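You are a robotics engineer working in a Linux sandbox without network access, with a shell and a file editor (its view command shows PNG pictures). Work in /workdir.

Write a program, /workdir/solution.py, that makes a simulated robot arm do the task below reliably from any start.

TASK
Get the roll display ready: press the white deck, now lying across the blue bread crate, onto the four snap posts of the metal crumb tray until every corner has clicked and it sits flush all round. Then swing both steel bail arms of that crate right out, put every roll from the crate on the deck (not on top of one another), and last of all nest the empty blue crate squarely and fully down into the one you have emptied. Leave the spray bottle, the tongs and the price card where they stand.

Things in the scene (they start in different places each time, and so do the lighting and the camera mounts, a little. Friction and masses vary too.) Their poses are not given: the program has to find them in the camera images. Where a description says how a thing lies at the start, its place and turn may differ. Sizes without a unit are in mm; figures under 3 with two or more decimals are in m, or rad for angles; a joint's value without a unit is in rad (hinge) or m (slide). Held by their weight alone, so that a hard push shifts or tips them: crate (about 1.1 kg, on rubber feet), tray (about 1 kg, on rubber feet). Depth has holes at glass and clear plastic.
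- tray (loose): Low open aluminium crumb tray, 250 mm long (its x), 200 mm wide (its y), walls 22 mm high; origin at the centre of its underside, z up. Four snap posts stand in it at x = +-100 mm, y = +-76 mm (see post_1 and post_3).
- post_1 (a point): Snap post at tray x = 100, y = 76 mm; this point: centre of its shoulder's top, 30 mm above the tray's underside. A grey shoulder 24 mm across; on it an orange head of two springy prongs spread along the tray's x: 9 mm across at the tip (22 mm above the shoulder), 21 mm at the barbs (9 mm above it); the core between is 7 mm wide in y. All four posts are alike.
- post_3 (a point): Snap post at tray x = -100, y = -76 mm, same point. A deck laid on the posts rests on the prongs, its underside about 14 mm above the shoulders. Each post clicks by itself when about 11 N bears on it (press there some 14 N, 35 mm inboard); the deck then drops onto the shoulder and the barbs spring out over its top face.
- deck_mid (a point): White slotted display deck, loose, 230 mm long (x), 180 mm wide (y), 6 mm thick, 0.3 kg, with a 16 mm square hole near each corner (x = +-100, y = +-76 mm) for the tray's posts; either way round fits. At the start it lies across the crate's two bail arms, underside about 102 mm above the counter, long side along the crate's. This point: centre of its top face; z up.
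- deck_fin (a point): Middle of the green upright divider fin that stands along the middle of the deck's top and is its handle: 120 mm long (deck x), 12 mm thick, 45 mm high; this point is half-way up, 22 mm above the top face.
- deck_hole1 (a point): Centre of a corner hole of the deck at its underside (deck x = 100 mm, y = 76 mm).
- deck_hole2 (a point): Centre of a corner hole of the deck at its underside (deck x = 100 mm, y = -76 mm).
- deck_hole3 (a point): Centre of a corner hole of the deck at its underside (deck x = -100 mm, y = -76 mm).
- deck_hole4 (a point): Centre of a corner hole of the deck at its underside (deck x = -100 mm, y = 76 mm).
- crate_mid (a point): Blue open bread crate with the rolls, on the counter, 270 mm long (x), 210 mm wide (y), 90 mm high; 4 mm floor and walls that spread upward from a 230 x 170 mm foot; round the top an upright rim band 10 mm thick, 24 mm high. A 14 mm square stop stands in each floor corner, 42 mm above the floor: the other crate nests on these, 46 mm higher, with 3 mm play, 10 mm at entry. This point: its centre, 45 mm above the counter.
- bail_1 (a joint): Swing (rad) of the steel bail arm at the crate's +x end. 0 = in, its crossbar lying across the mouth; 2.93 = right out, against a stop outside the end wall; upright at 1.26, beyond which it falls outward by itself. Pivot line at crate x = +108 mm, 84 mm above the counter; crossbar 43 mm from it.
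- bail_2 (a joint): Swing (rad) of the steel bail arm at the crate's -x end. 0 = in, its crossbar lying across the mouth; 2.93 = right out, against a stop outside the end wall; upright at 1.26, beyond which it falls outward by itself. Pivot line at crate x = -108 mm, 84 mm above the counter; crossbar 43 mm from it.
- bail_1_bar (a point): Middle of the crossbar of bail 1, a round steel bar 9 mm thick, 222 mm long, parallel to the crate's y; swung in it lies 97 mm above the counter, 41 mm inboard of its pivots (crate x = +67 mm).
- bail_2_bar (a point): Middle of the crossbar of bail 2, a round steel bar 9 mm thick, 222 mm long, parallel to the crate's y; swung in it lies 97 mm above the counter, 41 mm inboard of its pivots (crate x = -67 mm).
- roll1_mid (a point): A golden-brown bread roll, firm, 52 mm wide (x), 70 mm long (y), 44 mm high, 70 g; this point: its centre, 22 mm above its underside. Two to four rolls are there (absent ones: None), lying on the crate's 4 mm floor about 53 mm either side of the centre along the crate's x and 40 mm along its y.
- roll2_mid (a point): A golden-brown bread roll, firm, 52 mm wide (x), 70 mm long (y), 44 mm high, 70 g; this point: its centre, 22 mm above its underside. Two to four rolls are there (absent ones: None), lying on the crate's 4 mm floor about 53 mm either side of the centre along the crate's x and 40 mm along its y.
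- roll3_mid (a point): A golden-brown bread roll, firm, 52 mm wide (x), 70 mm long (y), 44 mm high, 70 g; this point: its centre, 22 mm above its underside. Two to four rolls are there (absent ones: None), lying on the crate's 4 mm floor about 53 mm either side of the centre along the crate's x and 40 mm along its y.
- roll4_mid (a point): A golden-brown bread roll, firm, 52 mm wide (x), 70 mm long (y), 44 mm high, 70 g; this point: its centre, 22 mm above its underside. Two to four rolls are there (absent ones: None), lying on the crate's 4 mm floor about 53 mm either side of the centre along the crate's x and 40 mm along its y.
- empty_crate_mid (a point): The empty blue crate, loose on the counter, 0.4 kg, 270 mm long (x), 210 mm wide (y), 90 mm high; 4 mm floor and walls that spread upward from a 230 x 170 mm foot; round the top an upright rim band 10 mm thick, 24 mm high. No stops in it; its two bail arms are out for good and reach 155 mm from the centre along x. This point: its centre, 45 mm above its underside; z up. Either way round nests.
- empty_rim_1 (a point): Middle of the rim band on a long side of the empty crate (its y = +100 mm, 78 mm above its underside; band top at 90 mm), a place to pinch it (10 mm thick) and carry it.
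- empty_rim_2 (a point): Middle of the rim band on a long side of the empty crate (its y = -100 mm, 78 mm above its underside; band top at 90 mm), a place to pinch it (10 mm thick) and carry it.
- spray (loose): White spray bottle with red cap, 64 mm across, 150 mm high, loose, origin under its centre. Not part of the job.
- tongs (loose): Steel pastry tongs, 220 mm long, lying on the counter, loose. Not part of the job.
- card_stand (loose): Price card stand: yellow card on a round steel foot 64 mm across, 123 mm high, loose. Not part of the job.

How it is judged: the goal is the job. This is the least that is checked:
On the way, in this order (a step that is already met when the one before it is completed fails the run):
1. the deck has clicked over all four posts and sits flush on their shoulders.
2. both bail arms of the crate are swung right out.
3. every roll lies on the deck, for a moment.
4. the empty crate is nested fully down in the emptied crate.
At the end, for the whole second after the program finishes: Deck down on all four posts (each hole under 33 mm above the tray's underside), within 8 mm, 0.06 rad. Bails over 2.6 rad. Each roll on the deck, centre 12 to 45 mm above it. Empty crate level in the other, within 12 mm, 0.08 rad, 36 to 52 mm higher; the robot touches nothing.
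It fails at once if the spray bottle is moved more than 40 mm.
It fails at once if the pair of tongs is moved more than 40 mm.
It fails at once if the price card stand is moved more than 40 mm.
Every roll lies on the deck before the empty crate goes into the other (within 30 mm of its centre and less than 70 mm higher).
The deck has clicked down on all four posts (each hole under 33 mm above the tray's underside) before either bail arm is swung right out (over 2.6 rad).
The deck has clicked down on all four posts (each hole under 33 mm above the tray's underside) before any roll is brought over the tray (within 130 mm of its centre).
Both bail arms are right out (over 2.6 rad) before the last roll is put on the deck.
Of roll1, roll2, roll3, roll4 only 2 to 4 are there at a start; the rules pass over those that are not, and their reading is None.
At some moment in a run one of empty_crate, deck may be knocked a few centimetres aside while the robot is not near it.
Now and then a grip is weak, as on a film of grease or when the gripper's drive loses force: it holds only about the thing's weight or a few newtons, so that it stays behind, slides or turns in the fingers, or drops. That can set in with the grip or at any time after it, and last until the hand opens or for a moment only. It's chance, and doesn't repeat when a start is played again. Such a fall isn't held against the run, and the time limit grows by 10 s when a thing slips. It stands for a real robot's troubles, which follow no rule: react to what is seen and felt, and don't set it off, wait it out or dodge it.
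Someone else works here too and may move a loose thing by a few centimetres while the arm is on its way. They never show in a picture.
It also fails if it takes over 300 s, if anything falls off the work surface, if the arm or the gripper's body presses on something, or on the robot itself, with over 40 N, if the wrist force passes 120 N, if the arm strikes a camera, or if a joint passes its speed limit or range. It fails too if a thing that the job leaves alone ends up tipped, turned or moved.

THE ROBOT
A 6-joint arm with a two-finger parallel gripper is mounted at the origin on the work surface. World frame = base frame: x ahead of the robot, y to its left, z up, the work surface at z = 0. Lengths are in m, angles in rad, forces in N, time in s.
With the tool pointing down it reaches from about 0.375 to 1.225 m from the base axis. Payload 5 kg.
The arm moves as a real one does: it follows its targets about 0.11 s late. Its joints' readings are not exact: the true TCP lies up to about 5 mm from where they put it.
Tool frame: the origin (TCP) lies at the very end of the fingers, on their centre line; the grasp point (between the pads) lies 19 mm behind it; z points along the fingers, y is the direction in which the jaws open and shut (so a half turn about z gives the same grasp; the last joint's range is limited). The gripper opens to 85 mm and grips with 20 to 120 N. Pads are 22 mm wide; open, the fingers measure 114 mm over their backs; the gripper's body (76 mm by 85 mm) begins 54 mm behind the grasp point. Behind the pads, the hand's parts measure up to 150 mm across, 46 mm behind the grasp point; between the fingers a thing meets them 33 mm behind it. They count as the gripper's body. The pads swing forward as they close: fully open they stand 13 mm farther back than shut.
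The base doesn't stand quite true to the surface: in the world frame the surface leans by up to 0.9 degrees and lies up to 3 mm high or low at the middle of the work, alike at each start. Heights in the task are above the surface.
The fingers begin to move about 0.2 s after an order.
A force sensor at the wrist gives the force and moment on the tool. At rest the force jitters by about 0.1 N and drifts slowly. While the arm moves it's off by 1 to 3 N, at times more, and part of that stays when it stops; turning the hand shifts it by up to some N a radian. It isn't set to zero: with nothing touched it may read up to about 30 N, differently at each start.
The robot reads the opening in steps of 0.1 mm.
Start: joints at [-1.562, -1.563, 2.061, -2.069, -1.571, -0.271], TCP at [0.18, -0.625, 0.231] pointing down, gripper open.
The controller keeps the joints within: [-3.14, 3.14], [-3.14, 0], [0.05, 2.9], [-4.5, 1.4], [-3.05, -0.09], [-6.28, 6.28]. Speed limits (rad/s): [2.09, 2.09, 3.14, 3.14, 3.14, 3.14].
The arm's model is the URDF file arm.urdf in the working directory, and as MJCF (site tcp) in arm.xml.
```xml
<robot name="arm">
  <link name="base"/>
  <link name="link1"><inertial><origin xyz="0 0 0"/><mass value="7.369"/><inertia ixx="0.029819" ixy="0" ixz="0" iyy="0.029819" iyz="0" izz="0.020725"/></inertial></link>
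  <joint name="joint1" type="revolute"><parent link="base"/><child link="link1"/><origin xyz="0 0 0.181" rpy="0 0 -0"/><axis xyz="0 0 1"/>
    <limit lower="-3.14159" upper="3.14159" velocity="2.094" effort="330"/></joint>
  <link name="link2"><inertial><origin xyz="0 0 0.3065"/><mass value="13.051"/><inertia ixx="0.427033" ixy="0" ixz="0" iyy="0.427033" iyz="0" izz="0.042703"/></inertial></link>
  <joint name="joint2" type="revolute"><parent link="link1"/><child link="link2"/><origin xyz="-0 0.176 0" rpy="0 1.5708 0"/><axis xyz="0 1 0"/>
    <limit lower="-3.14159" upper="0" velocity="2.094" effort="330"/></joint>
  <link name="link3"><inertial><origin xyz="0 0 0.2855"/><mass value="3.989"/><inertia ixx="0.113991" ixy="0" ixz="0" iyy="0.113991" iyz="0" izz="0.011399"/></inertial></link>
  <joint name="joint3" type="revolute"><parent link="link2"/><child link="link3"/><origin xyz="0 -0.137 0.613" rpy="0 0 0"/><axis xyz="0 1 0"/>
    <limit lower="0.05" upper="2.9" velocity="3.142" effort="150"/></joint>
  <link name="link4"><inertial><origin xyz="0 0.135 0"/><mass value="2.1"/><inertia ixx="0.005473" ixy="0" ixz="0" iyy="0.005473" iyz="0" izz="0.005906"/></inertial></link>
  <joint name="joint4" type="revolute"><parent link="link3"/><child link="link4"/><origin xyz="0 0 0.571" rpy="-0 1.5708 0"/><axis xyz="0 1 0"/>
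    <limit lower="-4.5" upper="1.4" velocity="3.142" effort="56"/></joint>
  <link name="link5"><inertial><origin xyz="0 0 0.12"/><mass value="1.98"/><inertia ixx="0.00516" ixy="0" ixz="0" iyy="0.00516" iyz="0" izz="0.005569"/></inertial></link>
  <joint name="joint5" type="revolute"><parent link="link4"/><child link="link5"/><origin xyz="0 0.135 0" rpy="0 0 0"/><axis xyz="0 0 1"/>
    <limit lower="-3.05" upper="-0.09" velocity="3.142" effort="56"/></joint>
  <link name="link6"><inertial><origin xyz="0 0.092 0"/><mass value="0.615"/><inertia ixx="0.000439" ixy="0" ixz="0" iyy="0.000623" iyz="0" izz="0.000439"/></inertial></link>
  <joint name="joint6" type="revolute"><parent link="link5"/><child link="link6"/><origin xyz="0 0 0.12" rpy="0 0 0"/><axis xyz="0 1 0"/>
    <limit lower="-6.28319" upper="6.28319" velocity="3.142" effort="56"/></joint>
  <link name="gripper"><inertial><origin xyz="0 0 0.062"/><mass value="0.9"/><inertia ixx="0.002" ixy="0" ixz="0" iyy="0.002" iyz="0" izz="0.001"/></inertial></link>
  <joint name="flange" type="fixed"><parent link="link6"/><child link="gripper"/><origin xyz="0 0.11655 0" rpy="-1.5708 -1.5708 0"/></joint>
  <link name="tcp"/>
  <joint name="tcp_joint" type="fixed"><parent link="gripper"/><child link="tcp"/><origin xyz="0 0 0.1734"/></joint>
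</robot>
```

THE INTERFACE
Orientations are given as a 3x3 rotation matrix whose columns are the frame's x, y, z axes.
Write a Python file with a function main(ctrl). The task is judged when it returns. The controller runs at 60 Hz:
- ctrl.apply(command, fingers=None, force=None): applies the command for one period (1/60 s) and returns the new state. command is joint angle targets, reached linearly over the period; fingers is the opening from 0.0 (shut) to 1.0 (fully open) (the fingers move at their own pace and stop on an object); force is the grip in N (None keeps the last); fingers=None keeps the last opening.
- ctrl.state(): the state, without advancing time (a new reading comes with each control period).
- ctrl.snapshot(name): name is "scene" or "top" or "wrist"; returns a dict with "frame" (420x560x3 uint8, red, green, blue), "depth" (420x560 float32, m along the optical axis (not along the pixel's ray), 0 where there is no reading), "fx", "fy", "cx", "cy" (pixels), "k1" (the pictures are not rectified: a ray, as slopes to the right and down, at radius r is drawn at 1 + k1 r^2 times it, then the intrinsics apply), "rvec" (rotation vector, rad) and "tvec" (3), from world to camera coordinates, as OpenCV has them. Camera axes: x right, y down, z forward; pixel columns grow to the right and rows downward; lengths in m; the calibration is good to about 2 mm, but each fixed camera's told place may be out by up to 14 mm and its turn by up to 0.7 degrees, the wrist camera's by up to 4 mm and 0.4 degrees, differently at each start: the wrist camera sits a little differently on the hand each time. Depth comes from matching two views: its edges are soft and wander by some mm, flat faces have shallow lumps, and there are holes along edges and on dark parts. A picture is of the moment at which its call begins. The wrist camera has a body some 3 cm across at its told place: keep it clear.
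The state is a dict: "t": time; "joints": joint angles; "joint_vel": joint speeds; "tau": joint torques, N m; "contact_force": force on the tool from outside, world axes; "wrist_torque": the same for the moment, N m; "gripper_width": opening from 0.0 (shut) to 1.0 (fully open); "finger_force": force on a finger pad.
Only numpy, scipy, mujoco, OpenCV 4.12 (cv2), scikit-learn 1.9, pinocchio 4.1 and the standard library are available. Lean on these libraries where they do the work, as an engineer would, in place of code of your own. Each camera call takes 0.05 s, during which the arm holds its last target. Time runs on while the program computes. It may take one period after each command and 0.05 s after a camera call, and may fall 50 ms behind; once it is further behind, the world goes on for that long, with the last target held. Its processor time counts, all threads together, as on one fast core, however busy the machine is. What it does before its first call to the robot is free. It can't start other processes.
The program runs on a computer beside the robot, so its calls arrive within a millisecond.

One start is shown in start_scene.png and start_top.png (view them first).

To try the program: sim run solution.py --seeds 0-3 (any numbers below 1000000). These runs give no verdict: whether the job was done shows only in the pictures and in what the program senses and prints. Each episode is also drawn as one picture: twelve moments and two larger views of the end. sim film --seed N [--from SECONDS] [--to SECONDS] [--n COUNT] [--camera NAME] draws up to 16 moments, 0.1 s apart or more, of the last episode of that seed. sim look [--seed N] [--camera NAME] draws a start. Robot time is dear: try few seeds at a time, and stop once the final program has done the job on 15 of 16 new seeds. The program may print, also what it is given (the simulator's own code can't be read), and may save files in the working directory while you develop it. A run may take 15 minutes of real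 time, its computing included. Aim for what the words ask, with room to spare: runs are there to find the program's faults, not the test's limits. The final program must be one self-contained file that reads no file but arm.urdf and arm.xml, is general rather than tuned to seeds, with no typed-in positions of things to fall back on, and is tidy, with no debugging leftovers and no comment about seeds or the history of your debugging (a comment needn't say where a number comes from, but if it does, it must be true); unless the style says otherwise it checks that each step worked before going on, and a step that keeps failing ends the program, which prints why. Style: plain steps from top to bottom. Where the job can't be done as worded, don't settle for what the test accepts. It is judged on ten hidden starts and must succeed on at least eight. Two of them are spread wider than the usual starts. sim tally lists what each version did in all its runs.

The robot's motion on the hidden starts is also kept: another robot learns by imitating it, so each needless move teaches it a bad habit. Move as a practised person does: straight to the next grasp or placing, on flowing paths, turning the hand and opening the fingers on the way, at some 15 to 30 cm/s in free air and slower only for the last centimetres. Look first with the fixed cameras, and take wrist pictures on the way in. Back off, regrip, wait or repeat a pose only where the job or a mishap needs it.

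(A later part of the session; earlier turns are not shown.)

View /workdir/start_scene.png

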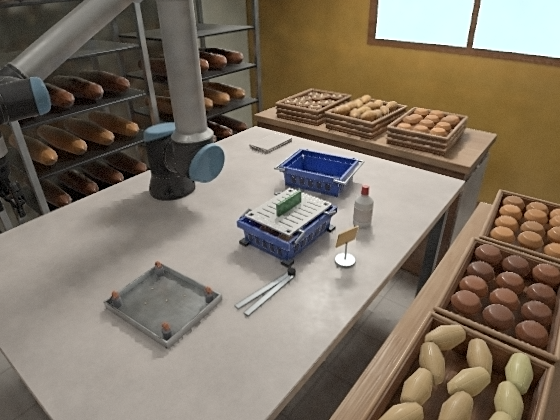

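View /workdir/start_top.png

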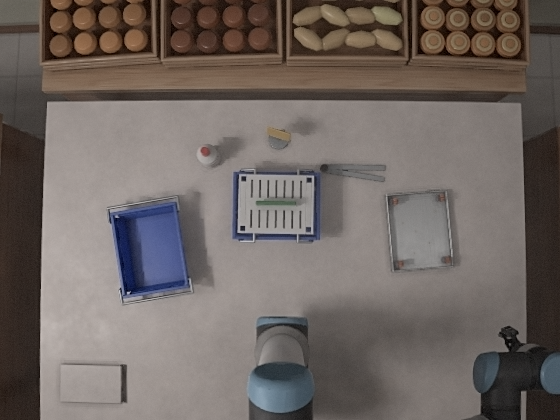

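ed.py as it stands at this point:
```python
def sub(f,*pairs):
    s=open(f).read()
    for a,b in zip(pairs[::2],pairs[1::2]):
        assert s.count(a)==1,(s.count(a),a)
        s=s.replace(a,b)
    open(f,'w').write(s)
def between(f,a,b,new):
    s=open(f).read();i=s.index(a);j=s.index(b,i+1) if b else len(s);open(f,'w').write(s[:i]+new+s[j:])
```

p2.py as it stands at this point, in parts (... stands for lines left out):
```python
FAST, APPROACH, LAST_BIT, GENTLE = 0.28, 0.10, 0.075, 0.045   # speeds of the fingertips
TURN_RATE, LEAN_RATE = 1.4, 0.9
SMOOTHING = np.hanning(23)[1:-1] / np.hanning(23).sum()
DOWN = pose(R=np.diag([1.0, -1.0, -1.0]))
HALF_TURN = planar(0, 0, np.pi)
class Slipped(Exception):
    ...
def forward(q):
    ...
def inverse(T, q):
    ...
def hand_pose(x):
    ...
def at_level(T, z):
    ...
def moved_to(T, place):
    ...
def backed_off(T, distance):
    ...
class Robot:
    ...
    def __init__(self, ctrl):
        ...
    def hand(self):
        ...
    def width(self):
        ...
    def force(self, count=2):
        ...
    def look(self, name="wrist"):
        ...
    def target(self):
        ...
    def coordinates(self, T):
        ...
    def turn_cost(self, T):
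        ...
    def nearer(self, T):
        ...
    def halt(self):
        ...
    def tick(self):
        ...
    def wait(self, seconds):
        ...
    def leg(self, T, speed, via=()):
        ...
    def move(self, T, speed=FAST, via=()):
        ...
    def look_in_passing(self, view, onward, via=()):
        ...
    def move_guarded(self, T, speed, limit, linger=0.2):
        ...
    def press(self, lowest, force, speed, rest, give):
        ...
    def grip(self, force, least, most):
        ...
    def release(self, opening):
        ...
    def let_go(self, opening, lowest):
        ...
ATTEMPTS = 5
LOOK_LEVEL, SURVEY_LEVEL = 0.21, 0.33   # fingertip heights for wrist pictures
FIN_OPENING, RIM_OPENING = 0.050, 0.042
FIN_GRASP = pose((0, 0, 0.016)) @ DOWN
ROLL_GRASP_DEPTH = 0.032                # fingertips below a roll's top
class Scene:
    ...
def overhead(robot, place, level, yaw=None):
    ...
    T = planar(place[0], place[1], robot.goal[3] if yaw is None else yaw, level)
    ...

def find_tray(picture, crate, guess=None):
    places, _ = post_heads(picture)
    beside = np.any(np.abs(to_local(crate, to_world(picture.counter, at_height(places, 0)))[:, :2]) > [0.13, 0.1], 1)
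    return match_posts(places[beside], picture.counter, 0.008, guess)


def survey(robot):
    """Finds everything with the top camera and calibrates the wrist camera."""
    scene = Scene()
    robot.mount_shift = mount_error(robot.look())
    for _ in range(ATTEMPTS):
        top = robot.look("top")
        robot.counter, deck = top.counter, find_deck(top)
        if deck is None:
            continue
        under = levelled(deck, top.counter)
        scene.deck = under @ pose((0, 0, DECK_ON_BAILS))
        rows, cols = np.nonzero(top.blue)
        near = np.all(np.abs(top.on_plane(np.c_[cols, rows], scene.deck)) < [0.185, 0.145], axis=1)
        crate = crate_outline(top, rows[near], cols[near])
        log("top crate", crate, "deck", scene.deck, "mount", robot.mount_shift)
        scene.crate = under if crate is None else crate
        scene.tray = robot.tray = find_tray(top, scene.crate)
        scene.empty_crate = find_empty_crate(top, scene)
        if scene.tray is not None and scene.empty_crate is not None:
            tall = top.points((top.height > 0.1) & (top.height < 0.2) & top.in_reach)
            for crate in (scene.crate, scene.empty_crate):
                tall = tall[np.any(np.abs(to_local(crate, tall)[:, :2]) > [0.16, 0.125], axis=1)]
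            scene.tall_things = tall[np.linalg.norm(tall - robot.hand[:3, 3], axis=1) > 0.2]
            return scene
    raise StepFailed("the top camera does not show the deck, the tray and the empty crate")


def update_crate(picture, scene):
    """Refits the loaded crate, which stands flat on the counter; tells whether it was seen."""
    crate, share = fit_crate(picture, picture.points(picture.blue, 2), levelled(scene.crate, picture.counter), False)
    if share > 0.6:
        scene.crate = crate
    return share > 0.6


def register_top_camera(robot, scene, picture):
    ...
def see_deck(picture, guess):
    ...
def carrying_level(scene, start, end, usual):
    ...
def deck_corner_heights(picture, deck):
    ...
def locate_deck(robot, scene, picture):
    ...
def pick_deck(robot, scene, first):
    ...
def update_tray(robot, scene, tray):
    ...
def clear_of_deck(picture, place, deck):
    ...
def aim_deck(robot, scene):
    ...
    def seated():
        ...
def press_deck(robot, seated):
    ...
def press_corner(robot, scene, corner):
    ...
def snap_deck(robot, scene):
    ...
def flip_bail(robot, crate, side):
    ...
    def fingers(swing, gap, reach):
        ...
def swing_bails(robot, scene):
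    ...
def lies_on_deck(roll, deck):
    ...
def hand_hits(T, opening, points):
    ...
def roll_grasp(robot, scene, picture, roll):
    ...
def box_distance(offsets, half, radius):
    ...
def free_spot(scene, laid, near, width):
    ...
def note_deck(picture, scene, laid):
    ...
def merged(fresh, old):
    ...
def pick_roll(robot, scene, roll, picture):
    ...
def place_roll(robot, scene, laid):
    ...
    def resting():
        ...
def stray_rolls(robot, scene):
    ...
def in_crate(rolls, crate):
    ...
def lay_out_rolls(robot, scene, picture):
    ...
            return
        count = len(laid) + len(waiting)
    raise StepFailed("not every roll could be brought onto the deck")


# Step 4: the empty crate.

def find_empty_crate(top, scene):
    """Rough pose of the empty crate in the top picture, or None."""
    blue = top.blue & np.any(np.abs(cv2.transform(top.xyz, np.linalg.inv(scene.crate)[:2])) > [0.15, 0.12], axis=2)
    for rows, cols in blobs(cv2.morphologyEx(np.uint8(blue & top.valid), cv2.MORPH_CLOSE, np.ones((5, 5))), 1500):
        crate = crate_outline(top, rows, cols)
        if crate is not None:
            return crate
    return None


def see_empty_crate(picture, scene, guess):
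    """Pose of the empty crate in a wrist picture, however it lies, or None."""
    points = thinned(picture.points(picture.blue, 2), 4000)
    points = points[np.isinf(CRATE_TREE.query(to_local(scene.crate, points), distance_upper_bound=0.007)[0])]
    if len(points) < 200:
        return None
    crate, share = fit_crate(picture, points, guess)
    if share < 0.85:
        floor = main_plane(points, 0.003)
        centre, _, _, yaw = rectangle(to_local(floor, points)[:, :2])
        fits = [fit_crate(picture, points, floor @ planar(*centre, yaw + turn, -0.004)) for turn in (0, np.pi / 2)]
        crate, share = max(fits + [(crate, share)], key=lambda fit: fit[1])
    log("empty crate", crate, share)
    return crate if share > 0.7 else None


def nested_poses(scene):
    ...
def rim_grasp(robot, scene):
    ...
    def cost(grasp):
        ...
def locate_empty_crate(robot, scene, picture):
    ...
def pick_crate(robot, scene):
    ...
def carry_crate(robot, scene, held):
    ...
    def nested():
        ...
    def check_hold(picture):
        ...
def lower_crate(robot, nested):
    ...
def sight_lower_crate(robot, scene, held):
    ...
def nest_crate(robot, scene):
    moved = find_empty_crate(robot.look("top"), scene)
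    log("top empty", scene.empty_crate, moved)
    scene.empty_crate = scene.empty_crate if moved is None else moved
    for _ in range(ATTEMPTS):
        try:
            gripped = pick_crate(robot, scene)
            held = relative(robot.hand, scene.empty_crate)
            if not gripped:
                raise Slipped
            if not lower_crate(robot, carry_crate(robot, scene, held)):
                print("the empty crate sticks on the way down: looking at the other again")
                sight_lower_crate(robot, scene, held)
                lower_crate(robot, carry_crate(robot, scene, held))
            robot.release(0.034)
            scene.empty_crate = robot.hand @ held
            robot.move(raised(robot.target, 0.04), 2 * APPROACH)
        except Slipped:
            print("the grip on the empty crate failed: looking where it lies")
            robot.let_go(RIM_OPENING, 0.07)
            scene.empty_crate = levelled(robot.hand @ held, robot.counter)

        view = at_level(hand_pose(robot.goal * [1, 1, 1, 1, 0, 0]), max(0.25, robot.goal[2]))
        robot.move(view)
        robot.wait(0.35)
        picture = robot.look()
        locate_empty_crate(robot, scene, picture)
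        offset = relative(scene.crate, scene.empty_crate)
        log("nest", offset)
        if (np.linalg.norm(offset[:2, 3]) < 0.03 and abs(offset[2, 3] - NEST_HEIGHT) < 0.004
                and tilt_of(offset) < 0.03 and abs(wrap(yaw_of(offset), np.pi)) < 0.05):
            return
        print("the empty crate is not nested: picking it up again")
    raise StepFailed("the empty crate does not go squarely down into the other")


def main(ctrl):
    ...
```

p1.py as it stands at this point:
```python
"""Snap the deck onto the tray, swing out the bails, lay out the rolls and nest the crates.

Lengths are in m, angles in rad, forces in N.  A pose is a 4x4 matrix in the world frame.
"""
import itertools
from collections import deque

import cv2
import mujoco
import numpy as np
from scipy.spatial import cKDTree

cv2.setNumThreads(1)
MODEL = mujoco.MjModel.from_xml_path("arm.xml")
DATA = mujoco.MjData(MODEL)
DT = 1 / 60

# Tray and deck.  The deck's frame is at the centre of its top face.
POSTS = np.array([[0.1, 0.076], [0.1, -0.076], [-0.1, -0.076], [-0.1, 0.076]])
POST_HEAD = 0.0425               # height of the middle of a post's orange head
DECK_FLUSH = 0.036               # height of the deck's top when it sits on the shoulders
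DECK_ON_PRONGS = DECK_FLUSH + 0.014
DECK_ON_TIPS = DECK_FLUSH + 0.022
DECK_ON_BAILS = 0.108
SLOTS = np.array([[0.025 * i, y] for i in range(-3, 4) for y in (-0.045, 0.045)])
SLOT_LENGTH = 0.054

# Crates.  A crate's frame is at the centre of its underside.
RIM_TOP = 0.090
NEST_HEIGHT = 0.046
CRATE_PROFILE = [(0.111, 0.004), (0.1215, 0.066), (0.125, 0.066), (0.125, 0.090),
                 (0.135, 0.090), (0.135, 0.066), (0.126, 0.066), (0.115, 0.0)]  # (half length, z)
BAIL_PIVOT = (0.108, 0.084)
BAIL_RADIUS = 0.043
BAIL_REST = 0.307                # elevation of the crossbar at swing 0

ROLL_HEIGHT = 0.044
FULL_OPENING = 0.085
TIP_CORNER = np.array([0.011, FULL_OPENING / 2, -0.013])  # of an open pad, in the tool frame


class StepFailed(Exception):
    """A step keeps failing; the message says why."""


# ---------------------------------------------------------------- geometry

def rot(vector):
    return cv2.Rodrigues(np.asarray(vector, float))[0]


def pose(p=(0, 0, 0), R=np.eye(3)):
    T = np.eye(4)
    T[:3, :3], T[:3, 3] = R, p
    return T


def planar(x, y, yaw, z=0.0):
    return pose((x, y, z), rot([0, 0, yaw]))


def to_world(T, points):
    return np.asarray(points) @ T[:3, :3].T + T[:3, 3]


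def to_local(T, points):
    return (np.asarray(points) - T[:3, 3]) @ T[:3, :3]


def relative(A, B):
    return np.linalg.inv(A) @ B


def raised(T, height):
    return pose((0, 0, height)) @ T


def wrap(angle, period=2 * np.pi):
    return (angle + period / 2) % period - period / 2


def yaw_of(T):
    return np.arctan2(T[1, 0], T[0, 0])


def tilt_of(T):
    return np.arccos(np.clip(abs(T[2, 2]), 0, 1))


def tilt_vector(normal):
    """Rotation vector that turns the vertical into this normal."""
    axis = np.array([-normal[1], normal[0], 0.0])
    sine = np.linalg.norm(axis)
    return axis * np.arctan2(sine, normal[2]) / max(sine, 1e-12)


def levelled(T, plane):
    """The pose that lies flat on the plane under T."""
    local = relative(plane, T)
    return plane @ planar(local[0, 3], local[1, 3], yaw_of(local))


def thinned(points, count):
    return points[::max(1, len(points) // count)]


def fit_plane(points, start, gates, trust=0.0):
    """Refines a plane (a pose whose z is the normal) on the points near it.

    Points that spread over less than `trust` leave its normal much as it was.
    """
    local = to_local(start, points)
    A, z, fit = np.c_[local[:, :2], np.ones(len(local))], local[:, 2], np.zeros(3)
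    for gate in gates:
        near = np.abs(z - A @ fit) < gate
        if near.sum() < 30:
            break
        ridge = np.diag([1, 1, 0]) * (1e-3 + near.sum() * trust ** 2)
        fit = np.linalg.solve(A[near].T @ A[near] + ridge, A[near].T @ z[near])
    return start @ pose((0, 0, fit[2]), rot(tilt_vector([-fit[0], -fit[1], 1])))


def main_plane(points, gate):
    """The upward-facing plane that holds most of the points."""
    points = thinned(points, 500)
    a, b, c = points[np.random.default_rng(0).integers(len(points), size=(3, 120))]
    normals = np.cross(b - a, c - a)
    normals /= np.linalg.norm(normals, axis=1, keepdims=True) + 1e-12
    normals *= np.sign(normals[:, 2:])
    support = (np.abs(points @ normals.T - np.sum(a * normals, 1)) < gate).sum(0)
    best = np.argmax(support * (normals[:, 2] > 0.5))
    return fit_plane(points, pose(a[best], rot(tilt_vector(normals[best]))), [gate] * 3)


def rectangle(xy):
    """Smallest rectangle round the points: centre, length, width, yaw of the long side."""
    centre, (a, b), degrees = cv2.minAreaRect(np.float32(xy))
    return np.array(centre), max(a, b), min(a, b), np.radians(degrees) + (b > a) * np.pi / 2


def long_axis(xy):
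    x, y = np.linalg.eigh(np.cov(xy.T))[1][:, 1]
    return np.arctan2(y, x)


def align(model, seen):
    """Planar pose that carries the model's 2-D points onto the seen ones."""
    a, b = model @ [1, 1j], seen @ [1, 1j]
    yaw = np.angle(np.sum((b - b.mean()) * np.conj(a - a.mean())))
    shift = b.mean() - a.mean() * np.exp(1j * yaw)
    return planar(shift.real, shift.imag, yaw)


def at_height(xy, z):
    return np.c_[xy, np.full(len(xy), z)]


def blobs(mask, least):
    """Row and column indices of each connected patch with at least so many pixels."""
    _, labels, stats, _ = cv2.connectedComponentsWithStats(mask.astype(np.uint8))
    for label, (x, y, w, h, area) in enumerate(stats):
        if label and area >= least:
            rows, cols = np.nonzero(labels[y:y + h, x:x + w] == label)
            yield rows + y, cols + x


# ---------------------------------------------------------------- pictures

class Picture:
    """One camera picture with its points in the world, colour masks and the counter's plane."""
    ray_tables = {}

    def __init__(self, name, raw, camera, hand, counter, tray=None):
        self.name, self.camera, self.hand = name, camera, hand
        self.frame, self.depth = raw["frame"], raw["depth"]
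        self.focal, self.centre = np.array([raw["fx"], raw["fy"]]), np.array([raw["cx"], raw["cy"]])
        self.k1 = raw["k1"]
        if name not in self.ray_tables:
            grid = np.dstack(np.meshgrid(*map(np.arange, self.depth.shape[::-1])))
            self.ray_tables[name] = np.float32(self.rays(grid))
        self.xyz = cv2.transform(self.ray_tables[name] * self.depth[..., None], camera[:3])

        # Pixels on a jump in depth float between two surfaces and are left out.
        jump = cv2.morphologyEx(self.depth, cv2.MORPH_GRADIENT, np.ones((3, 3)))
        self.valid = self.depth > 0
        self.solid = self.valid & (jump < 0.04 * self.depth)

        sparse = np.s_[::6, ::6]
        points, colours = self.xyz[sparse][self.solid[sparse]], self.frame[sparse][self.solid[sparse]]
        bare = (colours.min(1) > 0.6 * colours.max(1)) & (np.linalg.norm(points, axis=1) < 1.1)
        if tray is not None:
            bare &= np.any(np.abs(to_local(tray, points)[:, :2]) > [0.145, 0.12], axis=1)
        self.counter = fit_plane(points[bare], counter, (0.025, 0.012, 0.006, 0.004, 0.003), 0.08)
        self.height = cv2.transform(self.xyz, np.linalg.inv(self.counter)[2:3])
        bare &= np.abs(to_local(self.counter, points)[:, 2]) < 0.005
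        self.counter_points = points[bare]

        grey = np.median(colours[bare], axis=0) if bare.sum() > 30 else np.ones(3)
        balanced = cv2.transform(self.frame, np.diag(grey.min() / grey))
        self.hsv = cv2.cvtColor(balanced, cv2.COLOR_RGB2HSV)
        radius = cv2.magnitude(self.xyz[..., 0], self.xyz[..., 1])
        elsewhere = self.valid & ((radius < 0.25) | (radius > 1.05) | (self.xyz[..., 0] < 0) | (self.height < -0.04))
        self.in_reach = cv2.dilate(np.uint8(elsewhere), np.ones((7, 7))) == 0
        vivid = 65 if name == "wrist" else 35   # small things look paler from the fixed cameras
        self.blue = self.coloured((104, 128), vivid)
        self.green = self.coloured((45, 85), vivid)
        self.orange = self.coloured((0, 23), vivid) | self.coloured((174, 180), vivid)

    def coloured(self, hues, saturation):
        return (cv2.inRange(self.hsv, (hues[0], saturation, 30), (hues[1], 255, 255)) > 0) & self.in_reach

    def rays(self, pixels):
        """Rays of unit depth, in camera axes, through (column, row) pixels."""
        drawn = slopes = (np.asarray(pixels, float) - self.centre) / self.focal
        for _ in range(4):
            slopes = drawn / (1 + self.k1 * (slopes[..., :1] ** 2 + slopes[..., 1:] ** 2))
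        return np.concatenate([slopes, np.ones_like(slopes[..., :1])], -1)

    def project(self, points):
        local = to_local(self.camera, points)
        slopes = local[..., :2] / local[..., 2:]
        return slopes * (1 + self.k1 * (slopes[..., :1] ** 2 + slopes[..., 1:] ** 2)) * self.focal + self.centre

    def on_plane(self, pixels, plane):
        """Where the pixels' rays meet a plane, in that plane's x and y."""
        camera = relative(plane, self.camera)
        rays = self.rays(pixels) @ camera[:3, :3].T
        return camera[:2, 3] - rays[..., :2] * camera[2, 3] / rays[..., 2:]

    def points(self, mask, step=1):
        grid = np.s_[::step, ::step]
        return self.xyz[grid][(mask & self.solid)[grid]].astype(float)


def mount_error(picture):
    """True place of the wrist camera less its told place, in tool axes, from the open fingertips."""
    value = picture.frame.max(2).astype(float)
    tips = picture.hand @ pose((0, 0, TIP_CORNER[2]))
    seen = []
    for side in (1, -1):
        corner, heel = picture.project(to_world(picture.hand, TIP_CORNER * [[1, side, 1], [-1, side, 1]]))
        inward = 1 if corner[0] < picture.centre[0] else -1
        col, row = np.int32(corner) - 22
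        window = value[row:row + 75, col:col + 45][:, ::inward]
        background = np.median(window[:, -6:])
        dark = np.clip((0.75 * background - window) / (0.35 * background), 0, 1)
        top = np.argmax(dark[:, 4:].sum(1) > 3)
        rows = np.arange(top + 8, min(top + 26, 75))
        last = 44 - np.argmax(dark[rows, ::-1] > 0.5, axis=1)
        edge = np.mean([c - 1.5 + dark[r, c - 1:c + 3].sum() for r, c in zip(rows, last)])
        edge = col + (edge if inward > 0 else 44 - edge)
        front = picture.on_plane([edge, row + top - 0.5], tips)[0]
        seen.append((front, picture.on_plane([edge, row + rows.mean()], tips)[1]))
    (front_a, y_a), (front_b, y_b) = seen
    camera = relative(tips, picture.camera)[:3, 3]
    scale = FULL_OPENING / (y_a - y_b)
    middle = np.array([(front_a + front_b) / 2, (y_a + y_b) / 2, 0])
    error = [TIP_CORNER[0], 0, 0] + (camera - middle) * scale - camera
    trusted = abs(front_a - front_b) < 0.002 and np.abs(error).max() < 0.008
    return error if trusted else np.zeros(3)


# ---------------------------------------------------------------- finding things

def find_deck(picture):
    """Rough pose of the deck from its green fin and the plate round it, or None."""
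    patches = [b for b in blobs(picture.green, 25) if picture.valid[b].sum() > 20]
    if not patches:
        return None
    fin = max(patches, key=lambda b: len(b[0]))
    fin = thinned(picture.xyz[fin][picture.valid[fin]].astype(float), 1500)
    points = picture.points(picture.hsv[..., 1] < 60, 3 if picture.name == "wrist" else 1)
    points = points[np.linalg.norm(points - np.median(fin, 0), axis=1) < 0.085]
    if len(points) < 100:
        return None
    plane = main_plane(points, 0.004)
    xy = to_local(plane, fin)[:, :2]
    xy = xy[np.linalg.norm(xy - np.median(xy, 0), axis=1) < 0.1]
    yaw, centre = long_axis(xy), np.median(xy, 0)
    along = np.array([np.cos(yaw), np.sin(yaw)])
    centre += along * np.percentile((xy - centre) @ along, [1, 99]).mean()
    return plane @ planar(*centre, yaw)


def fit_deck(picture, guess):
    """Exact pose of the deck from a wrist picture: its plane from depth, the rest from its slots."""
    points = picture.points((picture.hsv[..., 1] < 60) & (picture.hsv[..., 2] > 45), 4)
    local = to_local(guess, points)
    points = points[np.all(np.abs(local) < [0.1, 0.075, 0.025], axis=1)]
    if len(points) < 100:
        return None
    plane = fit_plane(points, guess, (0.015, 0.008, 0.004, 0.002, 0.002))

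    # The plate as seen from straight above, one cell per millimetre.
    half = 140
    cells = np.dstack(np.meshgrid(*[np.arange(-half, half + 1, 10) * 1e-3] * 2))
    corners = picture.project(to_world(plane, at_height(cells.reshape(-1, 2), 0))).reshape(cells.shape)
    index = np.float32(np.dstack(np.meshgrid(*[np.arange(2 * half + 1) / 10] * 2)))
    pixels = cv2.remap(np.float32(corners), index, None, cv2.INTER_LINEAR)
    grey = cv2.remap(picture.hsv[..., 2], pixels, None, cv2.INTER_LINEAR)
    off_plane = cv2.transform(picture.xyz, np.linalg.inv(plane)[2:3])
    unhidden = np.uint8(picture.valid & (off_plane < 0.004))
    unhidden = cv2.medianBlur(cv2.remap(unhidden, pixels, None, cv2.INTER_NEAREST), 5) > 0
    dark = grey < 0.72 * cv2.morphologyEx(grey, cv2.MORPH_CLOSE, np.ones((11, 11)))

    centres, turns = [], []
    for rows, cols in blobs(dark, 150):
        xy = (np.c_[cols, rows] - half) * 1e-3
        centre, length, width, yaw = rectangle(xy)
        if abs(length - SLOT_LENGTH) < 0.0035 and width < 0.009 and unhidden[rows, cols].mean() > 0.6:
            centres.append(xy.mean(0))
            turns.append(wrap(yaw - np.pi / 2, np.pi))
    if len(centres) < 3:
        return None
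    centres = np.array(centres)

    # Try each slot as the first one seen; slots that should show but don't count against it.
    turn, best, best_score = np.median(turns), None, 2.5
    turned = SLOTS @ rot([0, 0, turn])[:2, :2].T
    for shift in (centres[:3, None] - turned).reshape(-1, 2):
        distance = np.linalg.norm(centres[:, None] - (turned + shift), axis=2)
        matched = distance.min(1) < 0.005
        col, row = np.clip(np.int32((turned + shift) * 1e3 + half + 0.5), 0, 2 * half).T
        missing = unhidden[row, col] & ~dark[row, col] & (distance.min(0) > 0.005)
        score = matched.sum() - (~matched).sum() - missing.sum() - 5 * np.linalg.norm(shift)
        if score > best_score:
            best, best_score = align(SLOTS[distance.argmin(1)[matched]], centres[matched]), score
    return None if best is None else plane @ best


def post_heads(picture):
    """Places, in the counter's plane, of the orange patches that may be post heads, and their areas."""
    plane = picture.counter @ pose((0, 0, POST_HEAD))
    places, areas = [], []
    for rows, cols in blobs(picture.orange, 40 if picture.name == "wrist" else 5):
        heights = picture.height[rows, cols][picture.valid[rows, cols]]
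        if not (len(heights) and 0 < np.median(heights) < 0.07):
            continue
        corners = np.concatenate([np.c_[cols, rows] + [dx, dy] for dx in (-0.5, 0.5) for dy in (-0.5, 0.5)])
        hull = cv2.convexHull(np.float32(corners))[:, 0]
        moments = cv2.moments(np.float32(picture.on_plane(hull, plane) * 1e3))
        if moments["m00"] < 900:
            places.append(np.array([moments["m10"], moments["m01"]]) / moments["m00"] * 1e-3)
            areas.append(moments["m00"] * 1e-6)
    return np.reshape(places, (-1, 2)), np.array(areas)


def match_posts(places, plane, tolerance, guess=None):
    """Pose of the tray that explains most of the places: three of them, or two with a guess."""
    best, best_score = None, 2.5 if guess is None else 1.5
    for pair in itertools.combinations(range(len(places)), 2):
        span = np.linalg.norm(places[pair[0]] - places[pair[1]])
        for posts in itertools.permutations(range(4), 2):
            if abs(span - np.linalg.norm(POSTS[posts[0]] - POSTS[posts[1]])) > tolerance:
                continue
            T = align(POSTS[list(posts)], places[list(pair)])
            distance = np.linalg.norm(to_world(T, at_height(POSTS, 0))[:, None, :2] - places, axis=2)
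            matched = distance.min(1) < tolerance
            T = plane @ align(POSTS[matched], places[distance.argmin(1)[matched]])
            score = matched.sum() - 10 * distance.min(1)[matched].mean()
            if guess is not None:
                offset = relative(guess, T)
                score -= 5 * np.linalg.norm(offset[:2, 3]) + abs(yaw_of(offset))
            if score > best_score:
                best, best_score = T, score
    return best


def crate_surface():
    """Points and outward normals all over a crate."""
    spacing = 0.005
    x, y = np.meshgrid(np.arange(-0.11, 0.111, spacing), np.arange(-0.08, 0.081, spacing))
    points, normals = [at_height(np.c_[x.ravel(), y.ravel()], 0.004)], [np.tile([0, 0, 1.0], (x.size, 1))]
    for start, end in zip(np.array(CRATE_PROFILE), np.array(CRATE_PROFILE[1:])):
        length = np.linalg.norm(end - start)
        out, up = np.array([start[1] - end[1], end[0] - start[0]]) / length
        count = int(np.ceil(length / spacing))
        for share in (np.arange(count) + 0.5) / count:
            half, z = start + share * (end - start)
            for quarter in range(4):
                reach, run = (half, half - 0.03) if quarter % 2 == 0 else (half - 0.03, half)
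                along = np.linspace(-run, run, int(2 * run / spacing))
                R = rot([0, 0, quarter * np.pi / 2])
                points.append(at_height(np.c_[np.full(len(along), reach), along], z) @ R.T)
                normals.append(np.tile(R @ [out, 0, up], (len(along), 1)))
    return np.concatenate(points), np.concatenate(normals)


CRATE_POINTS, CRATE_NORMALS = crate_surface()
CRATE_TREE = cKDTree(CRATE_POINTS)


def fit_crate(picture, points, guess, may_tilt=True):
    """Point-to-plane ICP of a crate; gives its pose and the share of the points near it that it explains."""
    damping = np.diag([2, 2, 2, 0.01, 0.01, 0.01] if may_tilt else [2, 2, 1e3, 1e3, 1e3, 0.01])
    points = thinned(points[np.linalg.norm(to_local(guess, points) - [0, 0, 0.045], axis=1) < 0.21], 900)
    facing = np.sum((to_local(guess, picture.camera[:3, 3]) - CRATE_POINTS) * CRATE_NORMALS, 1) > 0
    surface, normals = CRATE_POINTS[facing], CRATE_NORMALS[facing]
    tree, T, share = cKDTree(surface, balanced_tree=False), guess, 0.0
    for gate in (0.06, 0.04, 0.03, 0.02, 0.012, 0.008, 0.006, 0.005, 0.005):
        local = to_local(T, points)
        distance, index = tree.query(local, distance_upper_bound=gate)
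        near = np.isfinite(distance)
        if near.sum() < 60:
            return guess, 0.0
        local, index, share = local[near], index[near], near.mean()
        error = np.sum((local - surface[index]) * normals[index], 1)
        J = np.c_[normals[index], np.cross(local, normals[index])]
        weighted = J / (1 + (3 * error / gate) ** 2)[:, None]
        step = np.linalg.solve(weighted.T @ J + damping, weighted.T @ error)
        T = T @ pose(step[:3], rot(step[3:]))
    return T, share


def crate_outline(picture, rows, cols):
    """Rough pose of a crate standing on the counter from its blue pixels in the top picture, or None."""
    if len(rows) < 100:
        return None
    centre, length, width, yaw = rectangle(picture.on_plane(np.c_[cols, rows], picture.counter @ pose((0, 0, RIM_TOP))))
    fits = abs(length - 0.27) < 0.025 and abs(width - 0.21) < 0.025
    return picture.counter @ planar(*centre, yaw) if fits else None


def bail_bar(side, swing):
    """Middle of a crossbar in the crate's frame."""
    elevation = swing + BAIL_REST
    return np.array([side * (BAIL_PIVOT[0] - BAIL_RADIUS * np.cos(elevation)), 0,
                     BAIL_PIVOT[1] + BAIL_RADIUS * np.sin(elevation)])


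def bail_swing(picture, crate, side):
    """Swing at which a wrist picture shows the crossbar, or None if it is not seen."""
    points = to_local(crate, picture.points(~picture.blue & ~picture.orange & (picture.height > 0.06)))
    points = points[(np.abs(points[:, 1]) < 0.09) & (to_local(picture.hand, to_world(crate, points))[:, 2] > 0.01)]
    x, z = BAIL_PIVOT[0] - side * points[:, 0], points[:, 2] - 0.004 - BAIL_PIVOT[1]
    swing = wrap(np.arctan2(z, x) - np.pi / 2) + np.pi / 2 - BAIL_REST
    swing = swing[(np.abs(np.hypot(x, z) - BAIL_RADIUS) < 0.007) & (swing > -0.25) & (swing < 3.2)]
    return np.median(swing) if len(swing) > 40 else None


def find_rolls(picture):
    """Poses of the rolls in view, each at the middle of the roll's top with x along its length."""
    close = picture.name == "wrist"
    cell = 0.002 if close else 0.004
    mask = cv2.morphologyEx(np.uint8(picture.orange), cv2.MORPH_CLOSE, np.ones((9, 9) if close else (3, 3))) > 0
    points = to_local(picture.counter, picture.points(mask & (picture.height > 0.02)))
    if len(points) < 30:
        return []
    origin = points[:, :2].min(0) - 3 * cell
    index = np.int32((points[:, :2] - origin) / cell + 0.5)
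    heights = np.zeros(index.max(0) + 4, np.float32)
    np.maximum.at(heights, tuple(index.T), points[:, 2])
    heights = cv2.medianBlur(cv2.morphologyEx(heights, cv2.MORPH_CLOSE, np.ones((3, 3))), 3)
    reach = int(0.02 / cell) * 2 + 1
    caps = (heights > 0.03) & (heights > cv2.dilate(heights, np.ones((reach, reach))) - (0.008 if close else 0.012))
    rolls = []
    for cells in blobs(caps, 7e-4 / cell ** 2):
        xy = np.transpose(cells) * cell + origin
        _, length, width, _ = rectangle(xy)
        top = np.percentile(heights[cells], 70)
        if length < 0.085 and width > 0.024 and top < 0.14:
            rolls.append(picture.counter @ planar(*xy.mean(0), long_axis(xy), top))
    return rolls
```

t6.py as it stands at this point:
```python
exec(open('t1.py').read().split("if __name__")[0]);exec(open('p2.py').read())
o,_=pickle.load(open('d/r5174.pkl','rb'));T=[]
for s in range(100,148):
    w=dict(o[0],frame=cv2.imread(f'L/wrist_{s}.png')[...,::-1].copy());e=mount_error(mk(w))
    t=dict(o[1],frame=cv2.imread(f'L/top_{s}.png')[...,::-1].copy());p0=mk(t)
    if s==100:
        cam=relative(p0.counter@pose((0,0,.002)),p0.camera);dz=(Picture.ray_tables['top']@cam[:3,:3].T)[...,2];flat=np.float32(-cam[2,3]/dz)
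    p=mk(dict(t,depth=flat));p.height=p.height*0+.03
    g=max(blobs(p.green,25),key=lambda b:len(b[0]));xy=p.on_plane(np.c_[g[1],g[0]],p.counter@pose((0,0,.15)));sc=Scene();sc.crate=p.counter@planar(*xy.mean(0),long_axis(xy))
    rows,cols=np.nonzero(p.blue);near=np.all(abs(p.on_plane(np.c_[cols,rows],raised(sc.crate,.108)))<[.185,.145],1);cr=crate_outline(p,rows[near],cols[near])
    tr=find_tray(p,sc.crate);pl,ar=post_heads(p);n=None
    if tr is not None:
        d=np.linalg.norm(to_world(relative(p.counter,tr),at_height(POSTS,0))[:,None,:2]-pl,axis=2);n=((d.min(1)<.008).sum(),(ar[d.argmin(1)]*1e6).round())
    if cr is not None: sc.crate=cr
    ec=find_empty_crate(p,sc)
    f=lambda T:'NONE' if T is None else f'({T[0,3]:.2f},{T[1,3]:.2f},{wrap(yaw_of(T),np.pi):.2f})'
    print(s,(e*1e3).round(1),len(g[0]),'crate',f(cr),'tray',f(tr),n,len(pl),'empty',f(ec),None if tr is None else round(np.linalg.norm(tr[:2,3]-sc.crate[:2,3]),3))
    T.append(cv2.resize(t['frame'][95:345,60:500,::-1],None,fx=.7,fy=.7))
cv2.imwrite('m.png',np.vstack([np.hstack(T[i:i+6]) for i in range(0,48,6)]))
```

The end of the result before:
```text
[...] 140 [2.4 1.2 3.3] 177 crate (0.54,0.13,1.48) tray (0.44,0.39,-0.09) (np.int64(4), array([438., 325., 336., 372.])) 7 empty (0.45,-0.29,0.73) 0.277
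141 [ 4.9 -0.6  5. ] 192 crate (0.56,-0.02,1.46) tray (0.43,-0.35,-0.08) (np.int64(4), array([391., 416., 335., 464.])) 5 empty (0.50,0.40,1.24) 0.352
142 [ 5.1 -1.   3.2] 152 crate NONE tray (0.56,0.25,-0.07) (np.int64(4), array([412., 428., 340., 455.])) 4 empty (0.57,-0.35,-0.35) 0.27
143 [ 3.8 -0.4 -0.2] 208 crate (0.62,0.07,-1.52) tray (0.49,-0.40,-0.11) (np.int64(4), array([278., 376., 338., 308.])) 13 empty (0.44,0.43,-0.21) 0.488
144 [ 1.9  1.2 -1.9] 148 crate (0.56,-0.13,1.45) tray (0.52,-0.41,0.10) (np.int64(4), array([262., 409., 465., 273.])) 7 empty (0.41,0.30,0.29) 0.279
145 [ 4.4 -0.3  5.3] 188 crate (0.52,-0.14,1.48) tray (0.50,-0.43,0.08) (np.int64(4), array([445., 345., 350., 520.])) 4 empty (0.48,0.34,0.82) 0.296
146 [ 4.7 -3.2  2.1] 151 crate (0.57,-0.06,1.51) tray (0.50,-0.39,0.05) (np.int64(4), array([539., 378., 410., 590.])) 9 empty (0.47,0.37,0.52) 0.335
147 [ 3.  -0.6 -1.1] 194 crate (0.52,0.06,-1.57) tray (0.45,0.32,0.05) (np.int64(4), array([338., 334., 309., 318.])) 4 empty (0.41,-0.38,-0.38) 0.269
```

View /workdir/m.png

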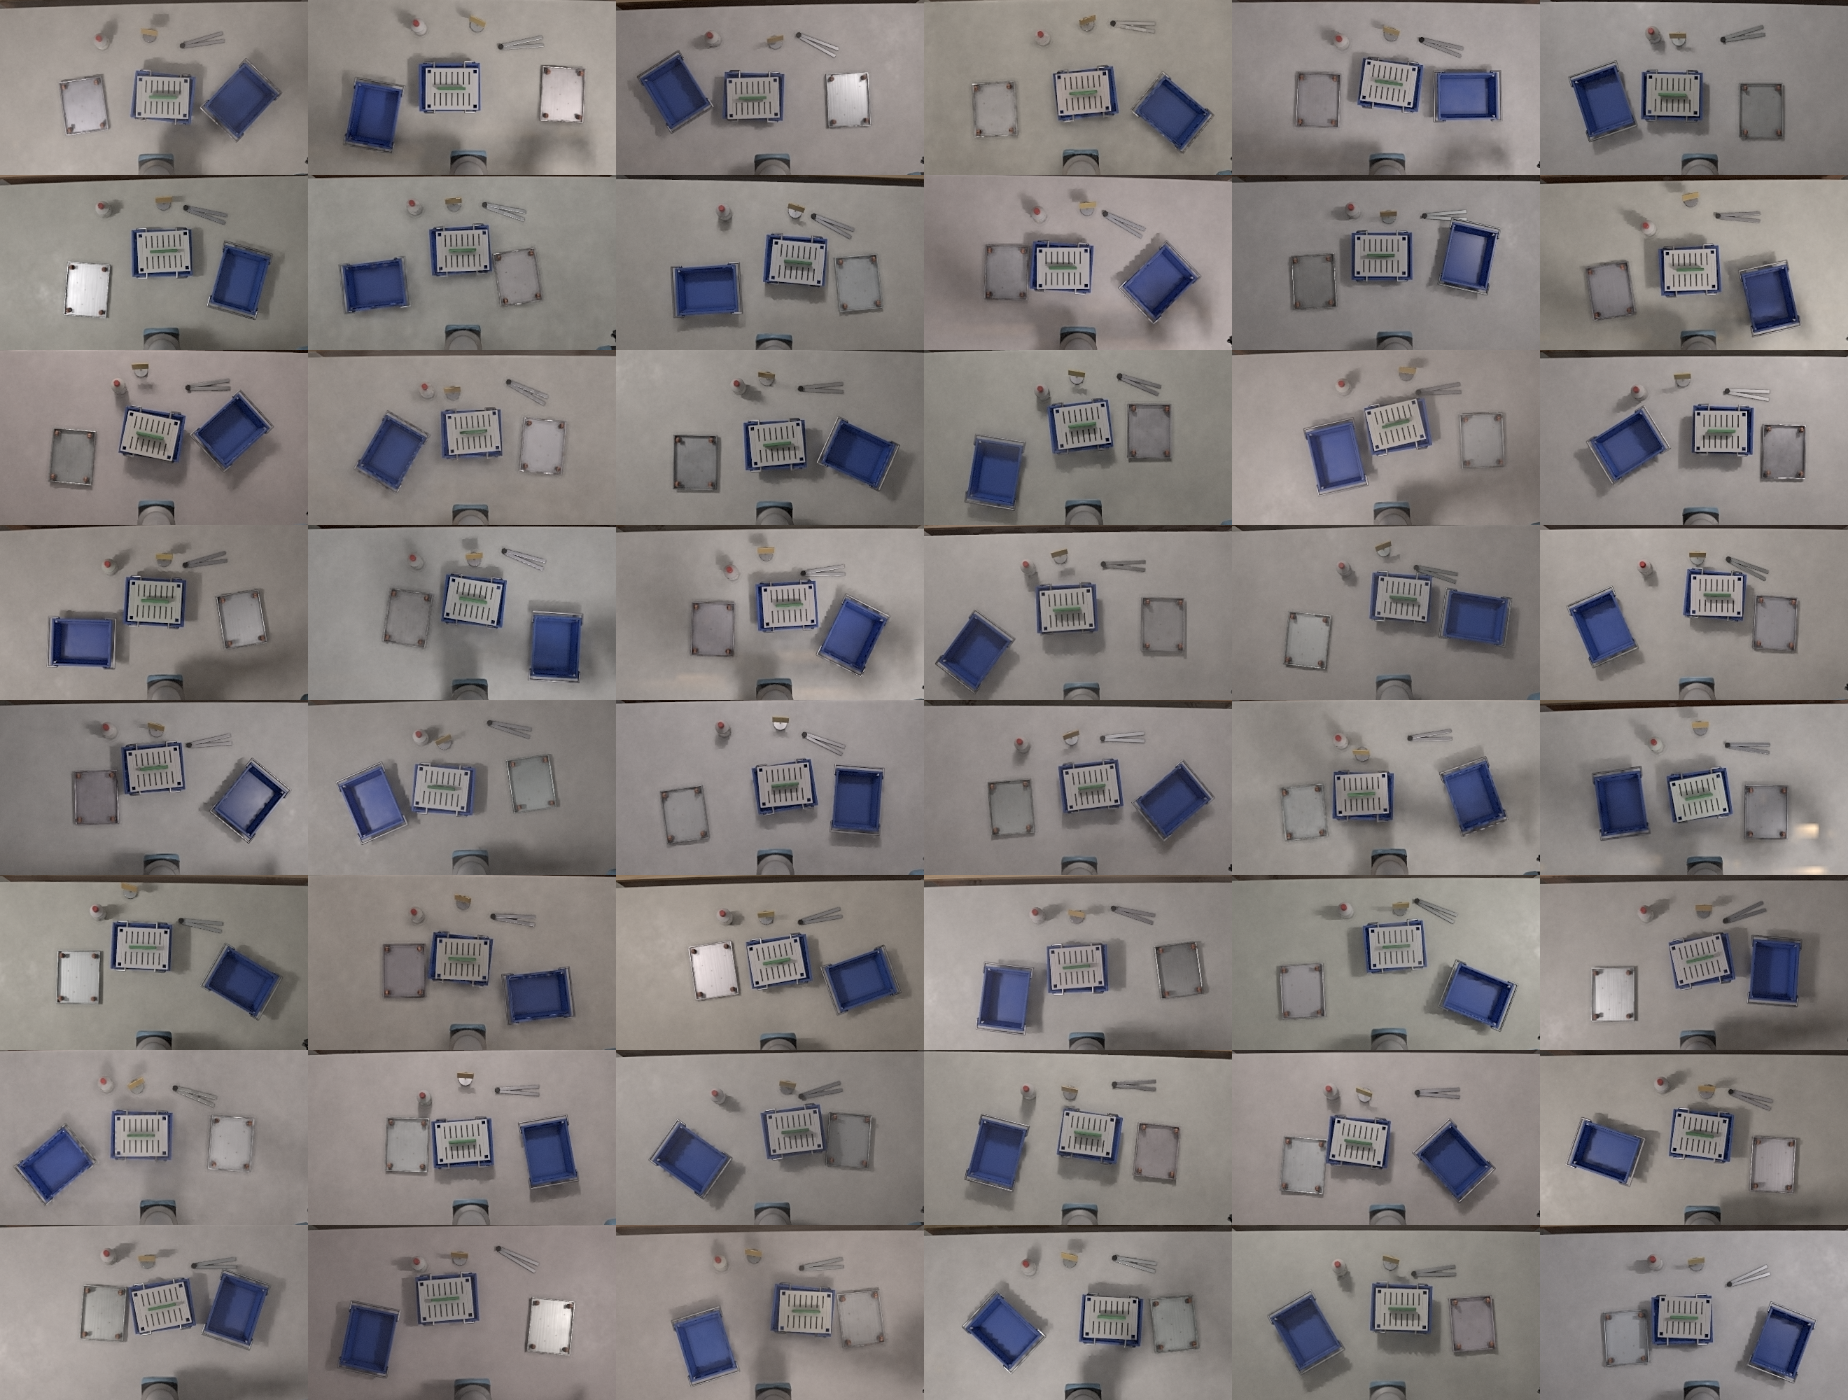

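```bash
cd /workdir; python - <<'E'
from ed import *
between('p2.py','def survey(','def update_crate','''def find_empty_crate(top, crate):
    """Rough pose of the empty crate in the top picture: a solid blue patch beside the other crate, or None."""
    beside = np.any(np.abs(cv2.transform(top.xyz, np.linalg.inv(crate)[:2])) > [0.145, 0.115], axis=2)
    blue = cv2.morphologyEx(np.uint8(top.blue & top.valid & beside), cv2.MORPH_CLOSE, np.ones((5, 5)))
    blue = cv2.morphologyEx(blue, cv2.MORPH_OPEN, cv2.getStructuringElement(cv2.MORPH_ELLIPSE, (15, 15)))
    outlines = [crate_outline(top, *patch) for patch in blobs(blue, 1500)]
    return next((outline for outline in outlines if outline is not None), None)


def find_loaded_crate(top, deck, empty_crate):
    """Rough pose of the crate under the deck, from the blue that shows round it."""
    rows, cols = np.nonzero(top.blue & top.valid & (top.height > 0.03))
    pixels = np.c_[cols, rows]
    own = np.all(np.abs(top.on_plane(pixels, deck)) < [0.18, 0.14], axis=1)
    own &= np.any(np.abs(top.on_plane(pixels, raised(empty_crate, RIM_TOP))) > [0.16, 0.12], axis=1)
    crate = crate_outline(top, rows[own], cols[own])
    return levelled(deck, top.counter) if crate is None else crate


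def survey(robot):
    """Calibrates the wrist camera and finds everything with the top camera."""
    scene = Scene()
    robot.mount_shift = mount_error(robot.look())
    for _ in range(ATTEMPTS):
        top = robot.look("top")
        robot.counter, deck = top.counter, find_deck(top)
        if deck is None:
            continue
        under = levelled(deck, top.counter)
        scene.deck = under @ pose((0, 0, DECK_ON_BAILS))
        scene.tray = robot.tray = find_tray(top, under)
        scene.empty_crate = find_empty_crate(top, under)
        if scene.tray is None or scene.empty_crate is None:
            continue
        scene.crate = find_loaded_crate(top, scene.deck, scene.empty_crate)
        log("top crate", scene.crate, "deck", scene.deck, "mount", robot.mount_shift)
        tall = top.points((top.height > 0.09) & (top.height < 0.2) & top.in_reach)
        for crate in (scene.crate, scene.empty_crate, under):
            tall = tall[np.any(np.abs(to_local(crate, tall)[:, :2]) > [0.165, 0.125], axis=1)]
        scene.tall_things = tall[np.linalg.norm(tall - robot.hand[:3, 3], axis=1) > 0.2]
        return scene
    raise StepFailed("the top camera does not show the deck, the tray and the empty crate")


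''')
s=open('p2.py').read();i=s.index('def find_empty_crate(top, scene)');j=s.index('def see_empty_crate');open('p2.py','w').write((s[:i]+s[j:]).replace('robot.look("top"), scene)','robot.look("top"), scene.crate)'))
sub('p1.py','''    value = picture.frame.max(2).astype(float)
''','''    value = picture.frame.max(2).astype(float)
    value[(picture.frame[..., 2] - picture.frame[..., 0].astype(int)) > 20] = np.median(value)  # a crate behind them
''')
s=open('t6.py').read()
i=s.index('    rows,cols=np.nonzero');j=s.index('    f=lambda')
s=s[:i]+'''    p.height=p.height+.02;tr=find_tray(p,sc.crate);ec=find_empty_crate(p,sc.crate);cr=find_loaded_crate(p,raised(sc.crate,.108),ec)
    bar=np.vstack([to_world(cr,np.linspace([x,-.115,.08],[x,.115,.08],20)) for x in(-.1555,.1555)]);l=to_local(ec,bar)[:,:2]
    gap=min(box_distance(l,(.135,.105),0).min(),box_distance(l,(.155,.115),0).min());ok=np.linalg.norm(cr[:2,3]-sc.crate[:2,3])
    print(s,(e*1e3).round(1),'crate-deck',round(ok*1e3),'gap',round(gap*1e3),tr is not None)
    if s in(103,119,134): T.append(w['frame'][200:340,100:460,::-1])
cv2.imwrite('m.png',cv2.resize(np.vstack(T),None,fx=2.5,fy=2.5))
'''
open('t6.py','w').write(s)
E
python t6.py | column -c 200
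```

View /workdir/m.png

```text
bash: column: command not found
Exception ignored on flushing sys.stdout:
BrokenPipeError: [Errno 32] Broken pipe
```

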